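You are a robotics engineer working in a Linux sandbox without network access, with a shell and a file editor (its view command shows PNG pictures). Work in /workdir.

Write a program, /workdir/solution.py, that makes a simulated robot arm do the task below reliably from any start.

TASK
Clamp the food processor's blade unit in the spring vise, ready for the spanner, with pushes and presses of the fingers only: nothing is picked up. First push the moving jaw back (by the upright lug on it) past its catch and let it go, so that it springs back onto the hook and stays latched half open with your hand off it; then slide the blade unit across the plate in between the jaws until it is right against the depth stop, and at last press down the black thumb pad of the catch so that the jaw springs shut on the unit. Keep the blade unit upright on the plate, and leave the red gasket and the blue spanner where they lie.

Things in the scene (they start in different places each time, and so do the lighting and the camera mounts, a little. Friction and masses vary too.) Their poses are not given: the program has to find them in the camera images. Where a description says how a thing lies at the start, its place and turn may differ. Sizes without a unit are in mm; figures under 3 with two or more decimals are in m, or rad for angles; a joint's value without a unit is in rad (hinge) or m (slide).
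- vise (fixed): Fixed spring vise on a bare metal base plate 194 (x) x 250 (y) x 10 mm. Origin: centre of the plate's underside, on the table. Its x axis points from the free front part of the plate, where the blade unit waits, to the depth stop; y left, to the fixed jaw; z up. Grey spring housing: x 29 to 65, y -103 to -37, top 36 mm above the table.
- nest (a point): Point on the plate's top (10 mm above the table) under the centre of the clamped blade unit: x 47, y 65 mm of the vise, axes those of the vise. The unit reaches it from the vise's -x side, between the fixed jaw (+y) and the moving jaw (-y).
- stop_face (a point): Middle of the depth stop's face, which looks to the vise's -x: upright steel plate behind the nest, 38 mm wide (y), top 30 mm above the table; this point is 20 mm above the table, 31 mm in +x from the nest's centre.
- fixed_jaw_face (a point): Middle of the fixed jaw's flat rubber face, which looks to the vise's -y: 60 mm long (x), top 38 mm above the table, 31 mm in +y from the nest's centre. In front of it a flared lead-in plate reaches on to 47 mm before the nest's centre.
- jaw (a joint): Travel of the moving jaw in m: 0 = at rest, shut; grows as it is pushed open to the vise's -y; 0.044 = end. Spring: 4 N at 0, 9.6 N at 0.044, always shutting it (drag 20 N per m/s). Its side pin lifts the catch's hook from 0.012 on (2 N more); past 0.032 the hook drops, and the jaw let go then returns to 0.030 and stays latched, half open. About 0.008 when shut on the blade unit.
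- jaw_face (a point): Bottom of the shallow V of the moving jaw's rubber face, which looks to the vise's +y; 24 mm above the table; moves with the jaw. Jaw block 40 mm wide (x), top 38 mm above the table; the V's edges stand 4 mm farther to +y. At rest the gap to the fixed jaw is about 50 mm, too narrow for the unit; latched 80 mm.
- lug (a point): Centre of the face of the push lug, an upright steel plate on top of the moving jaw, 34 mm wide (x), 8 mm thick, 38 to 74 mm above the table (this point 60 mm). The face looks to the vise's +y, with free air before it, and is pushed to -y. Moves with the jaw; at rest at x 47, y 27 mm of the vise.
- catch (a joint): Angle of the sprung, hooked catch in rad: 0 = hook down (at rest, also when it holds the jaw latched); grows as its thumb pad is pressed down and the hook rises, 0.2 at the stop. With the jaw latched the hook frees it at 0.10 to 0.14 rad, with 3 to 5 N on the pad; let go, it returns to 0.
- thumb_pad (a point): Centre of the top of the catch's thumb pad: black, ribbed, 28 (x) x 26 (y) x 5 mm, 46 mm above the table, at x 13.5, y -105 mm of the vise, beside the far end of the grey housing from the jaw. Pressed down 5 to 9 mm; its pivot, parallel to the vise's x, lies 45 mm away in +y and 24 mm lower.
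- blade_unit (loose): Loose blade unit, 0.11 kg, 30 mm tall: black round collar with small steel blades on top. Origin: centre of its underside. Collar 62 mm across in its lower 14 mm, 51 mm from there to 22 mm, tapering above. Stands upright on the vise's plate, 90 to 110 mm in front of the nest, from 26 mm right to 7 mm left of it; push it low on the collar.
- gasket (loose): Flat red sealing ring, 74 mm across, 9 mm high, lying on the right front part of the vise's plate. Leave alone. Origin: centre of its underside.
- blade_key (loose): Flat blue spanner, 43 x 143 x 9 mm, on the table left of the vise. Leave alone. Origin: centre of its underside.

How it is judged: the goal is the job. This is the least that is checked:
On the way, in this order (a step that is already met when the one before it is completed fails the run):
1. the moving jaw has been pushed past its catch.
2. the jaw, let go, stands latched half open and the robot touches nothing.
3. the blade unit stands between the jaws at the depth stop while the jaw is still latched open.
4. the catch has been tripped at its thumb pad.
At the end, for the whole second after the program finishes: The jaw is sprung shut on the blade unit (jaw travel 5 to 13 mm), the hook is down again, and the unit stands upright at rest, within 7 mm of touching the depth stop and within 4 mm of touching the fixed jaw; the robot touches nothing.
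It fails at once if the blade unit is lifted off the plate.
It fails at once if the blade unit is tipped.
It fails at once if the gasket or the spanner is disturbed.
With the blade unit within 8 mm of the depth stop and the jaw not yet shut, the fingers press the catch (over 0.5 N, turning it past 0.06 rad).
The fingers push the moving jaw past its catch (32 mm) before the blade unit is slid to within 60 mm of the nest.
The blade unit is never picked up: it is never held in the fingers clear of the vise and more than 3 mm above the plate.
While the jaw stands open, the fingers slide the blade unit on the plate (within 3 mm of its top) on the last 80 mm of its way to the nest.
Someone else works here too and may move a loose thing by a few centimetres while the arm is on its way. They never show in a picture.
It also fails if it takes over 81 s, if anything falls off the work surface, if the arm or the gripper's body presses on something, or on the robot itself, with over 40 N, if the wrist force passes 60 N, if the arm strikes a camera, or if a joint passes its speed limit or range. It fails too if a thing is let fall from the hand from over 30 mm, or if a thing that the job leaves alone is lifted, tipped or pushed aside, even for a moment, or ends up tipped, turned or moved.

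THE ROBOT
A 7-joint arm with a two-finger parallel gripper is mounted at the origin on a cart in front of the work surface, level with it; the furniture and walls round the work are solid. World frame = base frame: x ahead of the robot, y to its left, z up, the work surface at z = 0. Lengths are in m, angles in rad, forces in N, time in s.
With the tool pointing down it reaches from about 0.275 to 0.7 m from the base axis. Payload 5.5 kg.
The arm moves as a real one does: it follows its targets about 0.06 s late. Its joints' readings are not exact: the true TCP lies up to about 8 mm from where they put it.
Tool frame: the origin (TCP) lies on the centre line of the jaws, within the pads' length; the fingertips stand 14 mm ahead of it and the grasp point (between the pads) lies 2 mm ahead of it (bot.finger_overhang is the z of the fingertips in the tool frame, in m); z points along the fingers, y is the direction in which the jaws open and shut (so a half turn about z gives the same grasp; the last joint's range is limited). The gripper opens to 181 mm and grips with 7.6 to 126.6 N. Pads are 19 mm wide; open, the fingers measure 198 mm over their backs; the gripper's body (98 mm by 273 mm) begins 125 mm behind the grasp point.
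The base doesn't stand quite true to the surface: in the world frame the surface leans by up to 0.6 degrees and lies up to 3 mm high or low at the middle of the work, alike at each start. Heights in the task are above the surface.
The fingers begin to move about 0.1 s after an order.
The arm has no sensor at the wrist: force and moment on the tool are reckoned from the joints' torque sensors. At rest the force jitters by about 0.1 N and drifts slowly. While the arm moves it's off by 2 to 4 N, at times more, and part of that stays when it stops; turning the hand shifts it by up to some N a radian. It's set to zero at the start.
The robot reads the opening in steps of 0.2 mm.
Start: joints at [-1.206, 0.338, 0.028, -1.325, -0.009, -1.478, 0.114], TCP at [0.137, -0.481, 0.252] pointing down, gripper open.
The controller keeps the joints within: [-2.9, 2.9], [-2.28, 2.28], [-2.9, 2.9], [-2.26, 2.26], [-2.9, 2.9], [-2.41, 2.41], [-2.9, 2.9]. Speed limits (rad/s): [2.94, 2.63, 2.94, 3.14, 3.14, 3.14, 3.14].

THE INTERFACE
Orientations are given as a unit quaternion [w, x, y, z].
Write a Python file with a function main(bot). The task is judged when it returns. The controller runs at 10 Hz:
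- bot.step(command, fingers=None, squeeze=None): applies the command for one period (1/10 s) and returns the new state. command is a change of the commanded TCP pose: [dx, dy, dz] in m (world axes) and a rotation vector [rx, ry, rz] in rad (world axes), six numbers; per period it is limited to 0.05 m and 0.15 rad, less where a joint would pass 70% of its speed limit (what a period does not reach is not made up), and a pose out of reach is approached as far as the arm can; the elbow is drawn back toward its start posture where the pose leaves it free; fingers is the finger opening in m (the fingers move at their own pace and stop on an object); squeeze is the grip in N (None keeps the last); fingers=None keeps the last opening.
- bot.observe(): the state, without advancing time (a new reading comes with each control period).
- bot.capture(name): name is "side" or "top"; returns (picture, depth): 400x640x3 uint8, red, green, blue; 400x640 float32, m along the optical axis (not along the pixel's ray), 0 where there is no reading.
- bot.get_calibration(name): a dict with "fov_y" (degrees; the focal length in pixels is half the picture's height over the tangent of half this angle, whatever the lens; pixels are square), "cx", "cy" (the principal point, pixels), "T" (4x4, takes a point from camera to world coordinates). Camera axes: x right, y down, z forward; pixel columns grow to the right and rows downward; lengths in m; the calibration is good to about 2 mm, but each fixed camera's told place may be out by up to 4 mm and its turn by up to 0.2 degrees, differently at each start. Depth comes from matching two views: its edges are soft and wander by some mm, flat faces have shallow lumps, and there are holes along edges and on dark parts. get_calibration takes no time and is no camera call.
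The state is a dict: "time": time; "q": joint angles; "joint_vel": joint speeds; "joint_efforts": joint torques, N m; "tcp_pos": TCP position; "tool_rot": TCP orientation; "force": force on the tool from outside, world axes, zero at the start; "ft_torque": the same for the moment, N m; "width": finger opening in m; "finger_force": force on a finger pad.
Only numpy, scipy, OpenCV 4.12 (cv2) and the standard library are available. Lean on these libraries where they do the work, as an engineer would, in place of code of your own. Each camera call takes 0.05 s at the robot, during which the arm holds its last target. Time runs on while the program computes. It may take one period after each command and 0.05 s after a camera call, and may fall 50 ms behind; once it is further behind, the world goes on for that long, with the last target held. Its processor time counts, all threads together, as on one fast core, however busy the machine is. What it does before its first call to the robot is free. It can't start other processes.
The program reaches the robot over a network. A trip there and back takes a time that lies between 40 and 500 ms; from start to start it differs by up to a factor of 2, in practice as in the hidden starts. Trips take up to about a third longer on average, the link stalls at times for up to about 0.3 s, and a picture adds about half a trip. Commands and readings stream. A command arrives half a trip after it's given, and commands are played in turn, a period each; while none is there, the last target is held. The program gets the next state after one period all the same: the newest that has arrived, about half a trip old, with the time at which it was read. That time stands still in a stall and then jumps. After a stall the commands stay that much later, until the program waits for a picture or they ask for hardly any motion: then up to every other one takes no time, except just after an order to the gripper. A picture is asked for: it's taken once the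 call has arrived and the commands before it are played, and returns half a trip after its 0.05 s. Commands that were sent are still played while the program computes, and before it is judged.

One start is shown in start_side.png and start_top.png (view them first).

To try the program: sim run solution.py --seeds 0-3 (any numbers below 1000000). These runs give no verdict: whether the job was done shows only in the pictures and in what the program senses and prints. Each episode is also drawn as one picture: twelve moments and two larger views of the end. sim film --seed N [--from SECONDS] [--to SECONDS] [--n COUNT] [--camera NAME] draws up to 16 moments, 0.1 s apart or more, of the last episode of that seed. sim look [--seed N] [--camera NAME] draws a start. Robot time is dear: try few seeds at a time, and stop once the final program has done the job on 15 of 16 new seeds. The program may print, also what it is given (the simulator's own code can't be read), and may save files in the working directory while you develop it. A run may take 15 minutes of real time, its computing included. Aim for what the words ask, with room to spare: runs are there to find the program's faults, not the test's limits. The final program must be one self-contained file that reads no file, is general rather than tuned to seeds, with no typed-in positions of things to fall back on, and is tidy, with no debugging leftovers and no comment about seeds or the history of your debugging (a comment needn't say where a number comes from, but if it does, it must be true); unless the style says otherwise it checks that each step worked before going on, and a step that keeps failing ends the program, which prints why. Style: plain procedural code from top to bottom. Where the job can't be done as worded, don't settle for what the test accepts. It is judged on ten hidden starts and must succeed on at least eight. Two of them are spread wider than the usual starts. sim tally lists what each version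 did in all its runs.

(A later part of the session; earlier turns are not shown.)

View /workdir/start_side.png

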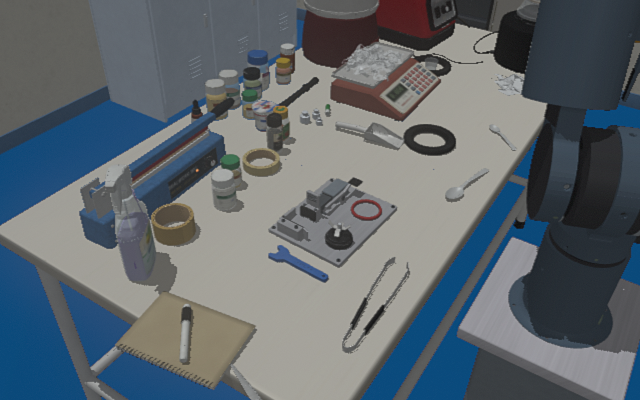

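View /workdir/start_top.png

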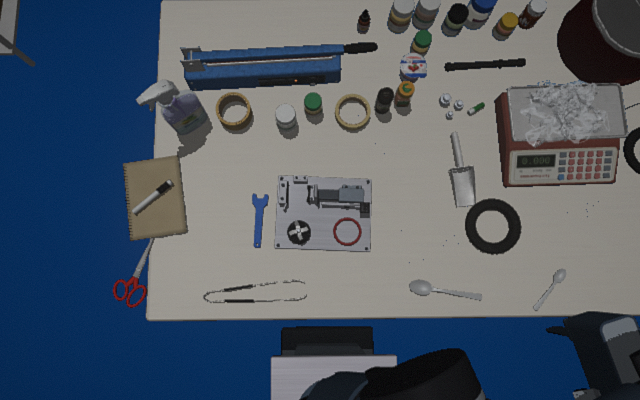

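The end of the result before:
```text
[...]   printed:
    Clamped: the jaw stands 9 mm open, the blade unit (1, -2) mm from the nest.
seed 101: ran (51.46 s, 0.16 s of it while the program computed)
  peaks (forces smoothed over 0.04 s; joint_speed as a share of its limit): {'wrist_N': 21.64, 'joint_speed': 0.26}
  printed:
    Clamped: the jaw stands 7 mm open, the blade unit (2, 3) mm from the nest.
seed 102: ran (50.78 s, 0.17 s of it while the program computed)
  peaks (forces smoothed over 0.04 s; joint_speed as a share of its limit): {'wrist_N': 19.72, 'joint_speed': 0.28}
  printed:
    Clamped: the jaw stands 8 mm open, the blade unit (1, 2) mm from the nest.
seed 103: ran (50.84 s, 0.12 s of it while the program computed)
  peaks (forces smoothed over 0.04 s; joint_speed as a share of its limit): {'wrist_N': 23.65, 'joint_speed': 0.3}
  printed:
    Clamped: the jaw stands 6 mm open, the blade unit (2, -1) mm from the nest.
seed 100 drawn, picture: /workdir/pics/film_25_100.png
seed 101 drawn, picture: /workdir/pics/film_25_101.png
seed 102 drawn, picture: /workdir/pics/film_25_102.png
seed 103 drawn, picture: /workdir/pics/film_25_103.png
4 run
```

```bash
cd /workdir; sim run solution.py --seeds 104-109 | grep -v printed; sim run solution.py --seeds 110-115 | grep -v printed
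```

```text
seed 104: ran (51.38 s, 0.11 s of it while the program computed)
  peaks (forces smoothed over 0.04 s; joint_speed as a share of its limit): {'wrist_N': 27.87, 'joint_speed': 0.23}
    Clamped: the jaw stands 8 mm open, the blade unit (1, 2) mm from the nest.
seed 105: ran (50.17 s, 0.22 s of it while the program computed)
  peaks (forces smoothed over 0.04 s; joint_speed as a share of its limit): {'wrist_N': 20.21, 'joint_speed': 0.25}
    Clamped: the jaw stands 7 mm open, the blade unit (1, 1) mm from the nest.
seed 106: ran (51.22 s, 0.08 s of it while the program computed)
  peaks (forces smoothed over 0.04 s; joint_speed as a share of its limit): {'wrist_N': 25.68, 'joint_speed': 0.26}
    Clamped: the jaw stands 6 mm open, the blade unit (2, 1) mm from the nest.
seed 107: ran (50.1 s, 0.24 s of it while the program computed)
  peaks (forces smoothed over 0.04 s; joint_speed as a share of its limit): {'wrist_N': 22.42, 'joint_speed': 0.26}
    Clamped: the jaw stands 8 mm open, the blade unit (2, 1) mm from the nest.
seed 108: ran (51.3 s, 0.13 s of it while the program computed)
  peaks (forces smoothed over 0.04 s; joint_speed as a share of its limit): {'wrist_N': 21.21, 'joint_speed': 0.27}
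    Clamped: the jaw stands 7 mm open, the blade unit (2, 3) mm from the nest.
seed 109: ran (55.74 s, 0.15 s of it while the program computed)
  peaks (forces smoothed over 0.04 s; joint_speed as a share of its limit): {'wrist_N': 22.91, 'joint_speed': 0.25}
    Clamped: the jaw stands 9 mm open, the blade unit (1, 1) mm from the nest.
seed 104 drawn, picture: /workdir/pics/film_31_104.png
seed 105 drawn, picture: /workdir/pics/film_31_105.png
seed 106 drawn, picture: /workdir/pics/film_31_106.png
seed 107 drawn, picture: /workdir/pics/film_31_107.png
seed 108 drawn, picture: /workdir/pics/film_31_108.png
seed 109 drawn, picture: /workdir/pics/film_31_109.png
6 run
seed 110: ran (51.97 s, 0.16 s of it while the program computed)
  peaks (forces smoothed over 0.04 s; joint_speed as a share of its limit): {'wrist_N': 20.6, 'joint_speed': 0.24}
    Clamped: the jaw stands 8 mm open, the blade unit (1, 2) mm from the nest.
seed 111: ran (55.6 s, 0.17 s of it while the program computed)
  peaks (forces smoothed over 0.04 s; joint_speed as a share of its limit): {'wrist_N': 23.8, 'joint_speed': 0.33}
    Clamped: the jaw stands 9 mm open, the blade unit (1, -1) mm from the nest.
seed 112: ran (51.98 s, 0.16 s of it while the program computed)
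  peaks (forces smoothed over 0.04 s; joint_speed as a share of its limit): {'wrist_N': 22.3, 'joint_speed': 0.25}
    Clamped: the jaw stands 5 mm open, the blade unit (1, -1) mm from the nest.
seed 113: ran (50.12 s, 0.14 s of it while the program computed)
  peaks (forces smoothed over 0.04 s; joint_speed as a share of its limit): {'wrist_N': 22.56, 'joint_speed': 0.24}
    Clamped: the jaw stands 8 mm open, the blade unit (1, 1) mm from the nest.
seed 114: ran (49.85 s, 0.12 s of it while the program computed)
  peaks (forces smoothed over 0.04 s; joint_speed as a share of its limit): {'wrist_N': 25.02, 'joint_speed': 0.22}
    Clamped: the jaw stands 6 mm open, the blade unit (2, -1) mm from the nest.
seed 115: ran (52.03 s, 0.2 s of it while the program computed)
  peaks (forces smoothed over 0.04 s; joint_speed as a share of its limit): {'wrist_N': 25.59, 'joint_speed': 0.23}
    Clamped: the jaw stands 9 mm open, the blade unit (3, 0) mm from the nest.
seed 110 drawn, picture: /workdir/pics/film_37_110.png
seed 111 drawn, picture: /workdir/pics/film_37_111.png
seed 112 drawn, picture: /workdir/pics/film_37_112.png
seed 113 drawn, picture: /workdir/pics/film_37_113.png
seed 114 drawn, picture: /workdir/pics/film_37_114.png
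seed 115 drawn, picture: /workdir/pics/film_37_115.png
6 run
```

```bash
cd /workdir; python3 -c "
import cv2,glob,numpy as np
F=sorted(glob.glob('pics/film_*_1[01][0-9].png'),key=lambda f:f[-7:])
T=[cv2.resize(cv2.imread(f)[800:1000,190:430],None,fx=1.8,fy=1.8,interpolation=cv2.INTER_CUBIC) for f in F]
cv2.imwrite('v.png',np.vstack([np.hstack(T[i:i+4]) for i in range(0,16,4)]))"
sim film --seed 109 --from 0 --to 36 --n 16 --camera side; sim film --seed 111 --from 0 --to 36 --n 16 --camera side; sim tally
```

View /workdir/v.png

```text
picture: /workdir/pics/part_1_109.png
picture: /workdir/pics/part_2_111.png
version 1, cap.py: 8 runs, on seeds 0-7; peak wrist force 0 N, highest fall 0 mm, largest shift of a thing to be left alone 0 mm
version 2, t1.py: 1 runs, on seeds 0; peak wrist force 2 N, highest fall 0 mm, largest shift of a thing to be left alone 0 mm
version 3, run.py: 1 runs, on seeds 0; peak wrist force 20 N, highest fall 0 mm, largest shift of a thing to be left alone 0 mm
version 4, run.py: 2 runs, on seeds 1-2; peak wrist force 37 N, highest fall 0 mm, largest shift of a thing to be left alone 0 mm
version 5, run.py: 6 runs, on seeds 2-7; peak wrist force 24 N, highest fall 0 mm, largest shift of a thing to be left alone 0 mm
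version 6, runA.py: 1 runs, on seeds 3; peak wrist force 22 N, highest fall 0 mm, largest shift of a thing to be left alone 0 mm
version 7, runB.py: 1 runs, on seeds 7; peak wrist force 20 N, highest fall 0 mm, largest shift of a thing to be left alone 0 mm
version 8, runC.py: 1 runs, on seeds 2; peak wrist force 5 N, highest fall 0 mm, largest shift of a thing to be left alone 0 mm
version 9, solution.py as it stands: 16 runs, on seeds 100-115; peak wrist force 28 N, highest fall 0 mm, largest shift of a thing to be left alone 0 mm
```

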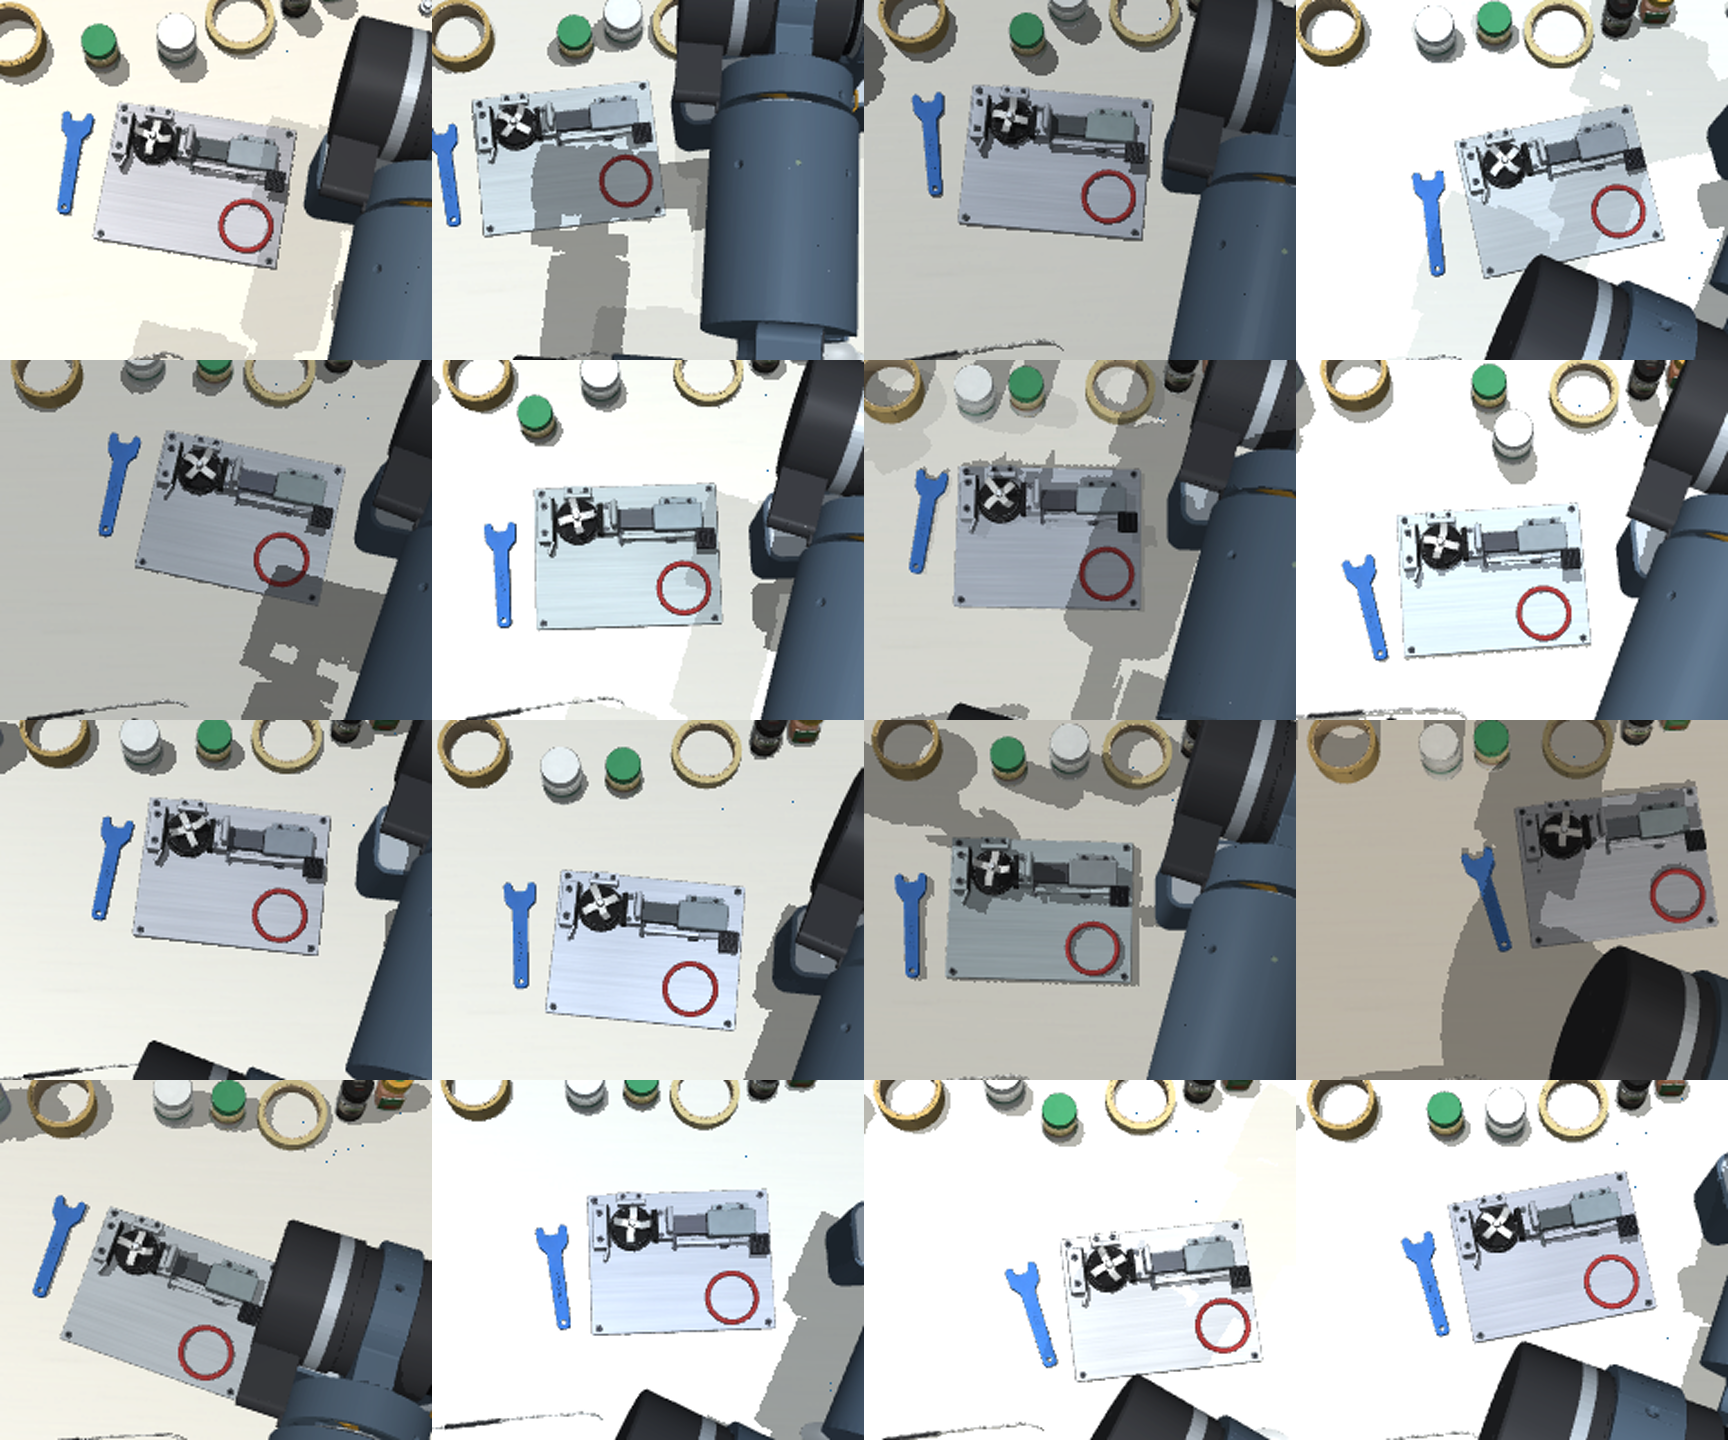

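View /workdir/pics/part_1_109.png

View /workdir/pics/part_2_111.png

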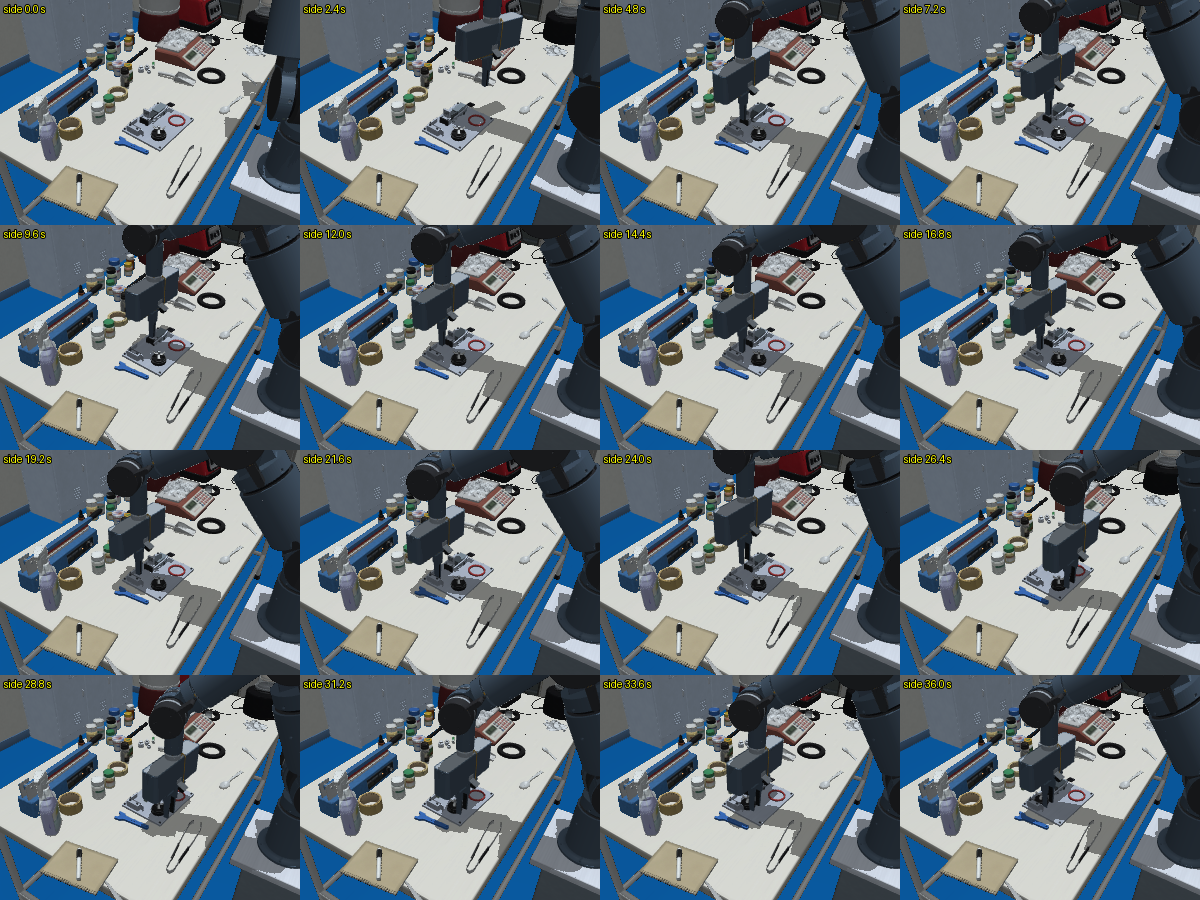

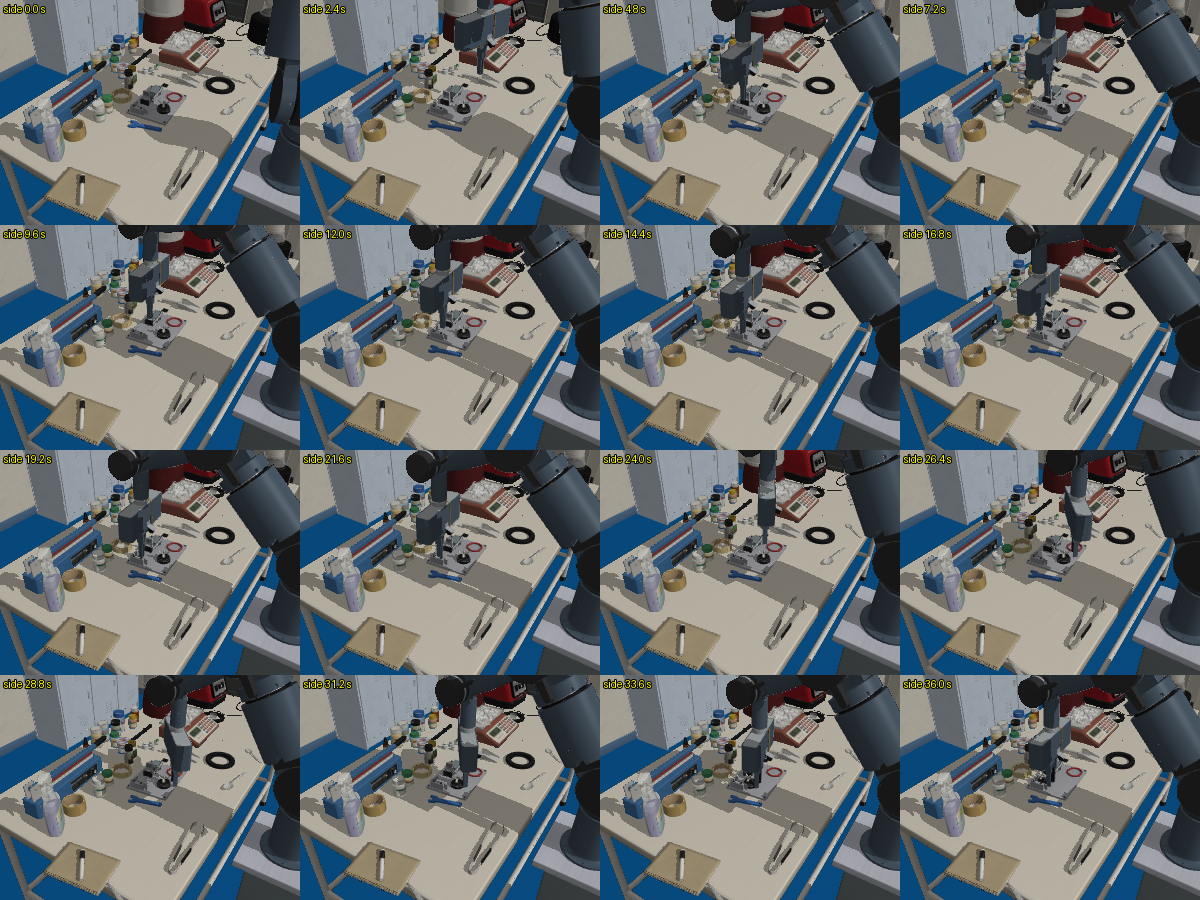

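```bash
cd /workdir; sim film --seed 109 --from 37 --to 55 --n 16 --camera side; sim film --seed 111 --from 37 --to 55 --n 16 --camera side; python3 -c "
import cv2,glob,numpy as np
cv2.imwrite('v.png',np.vstack([cv2.imread(f) for f in ('pics/part_3_109.png','pics/part_4_111.png')]))"
```

View /workdir/v.png

```text
picture: /workdir/pics/part_3_109.png
picture: /workdir/pics/part_4_111.png
```

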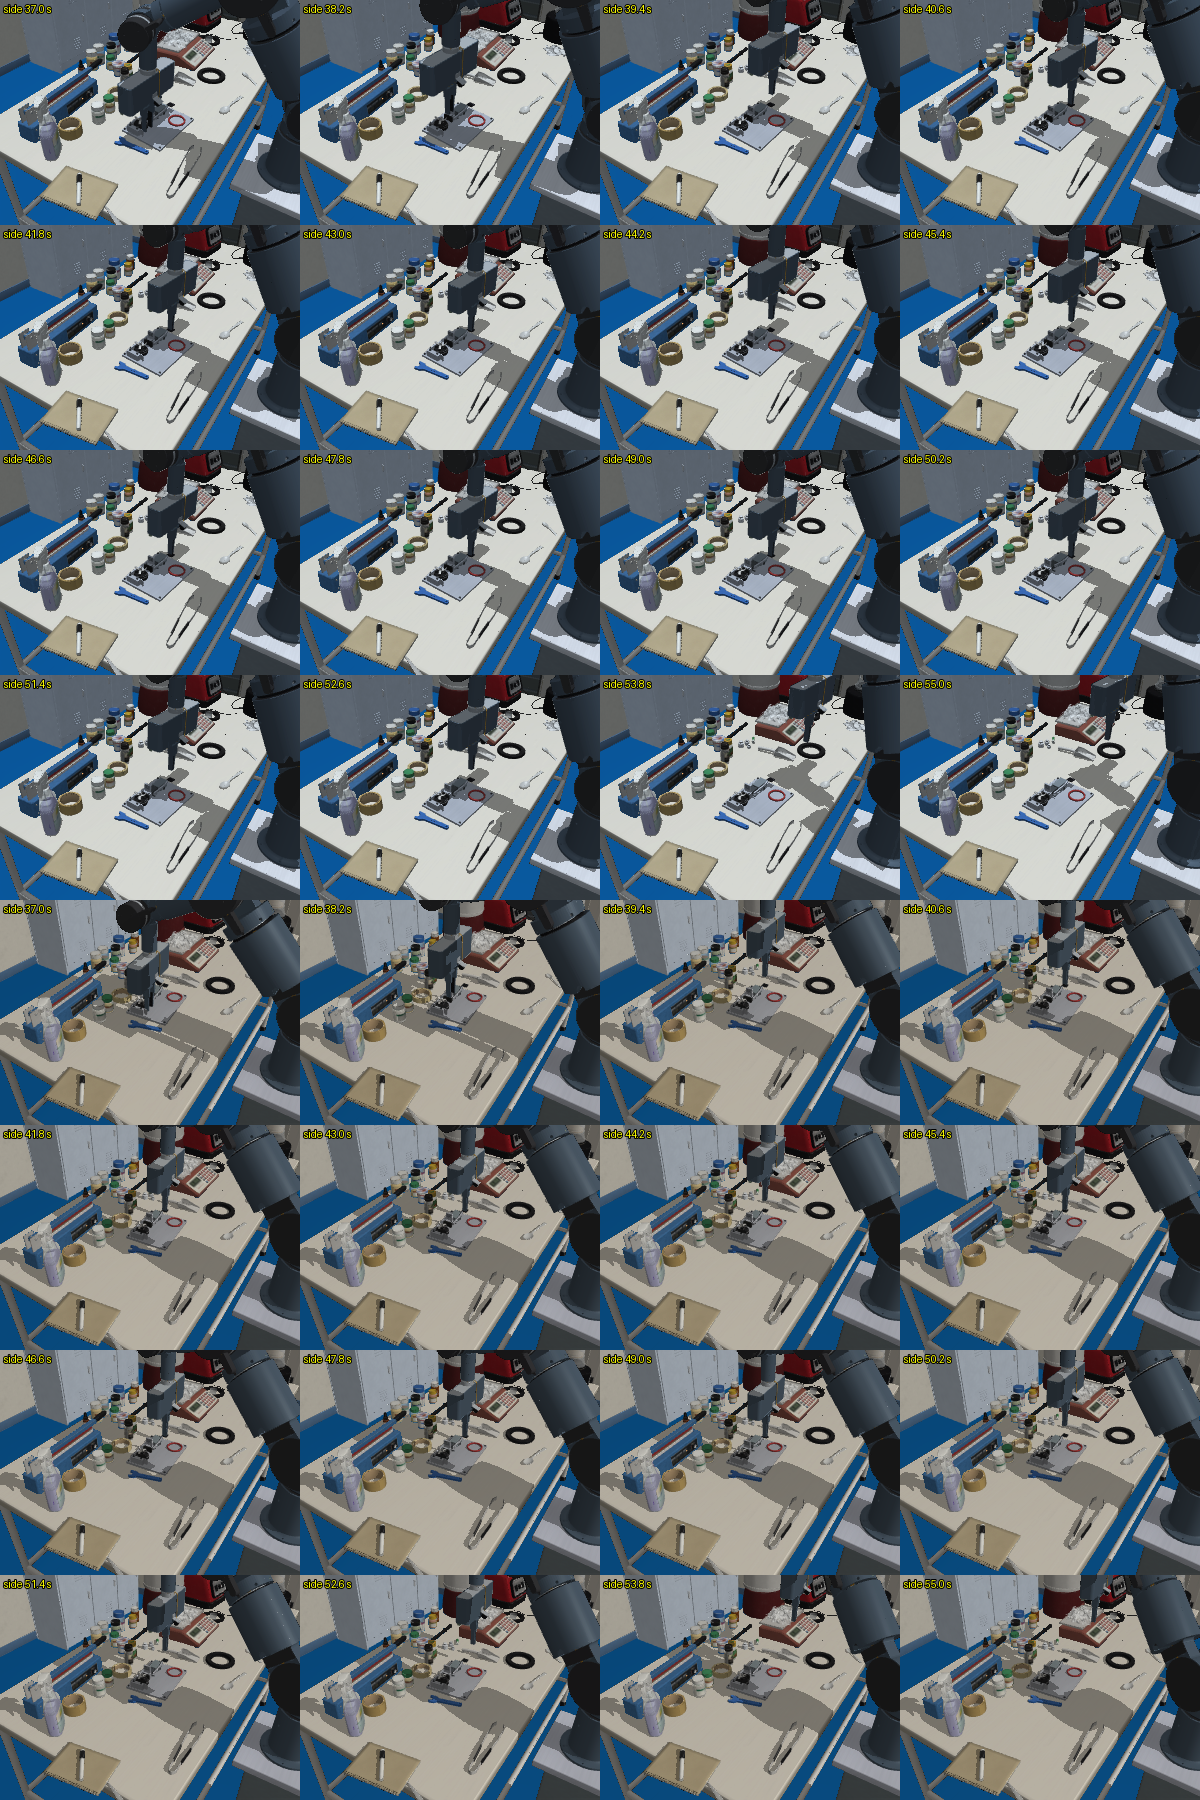

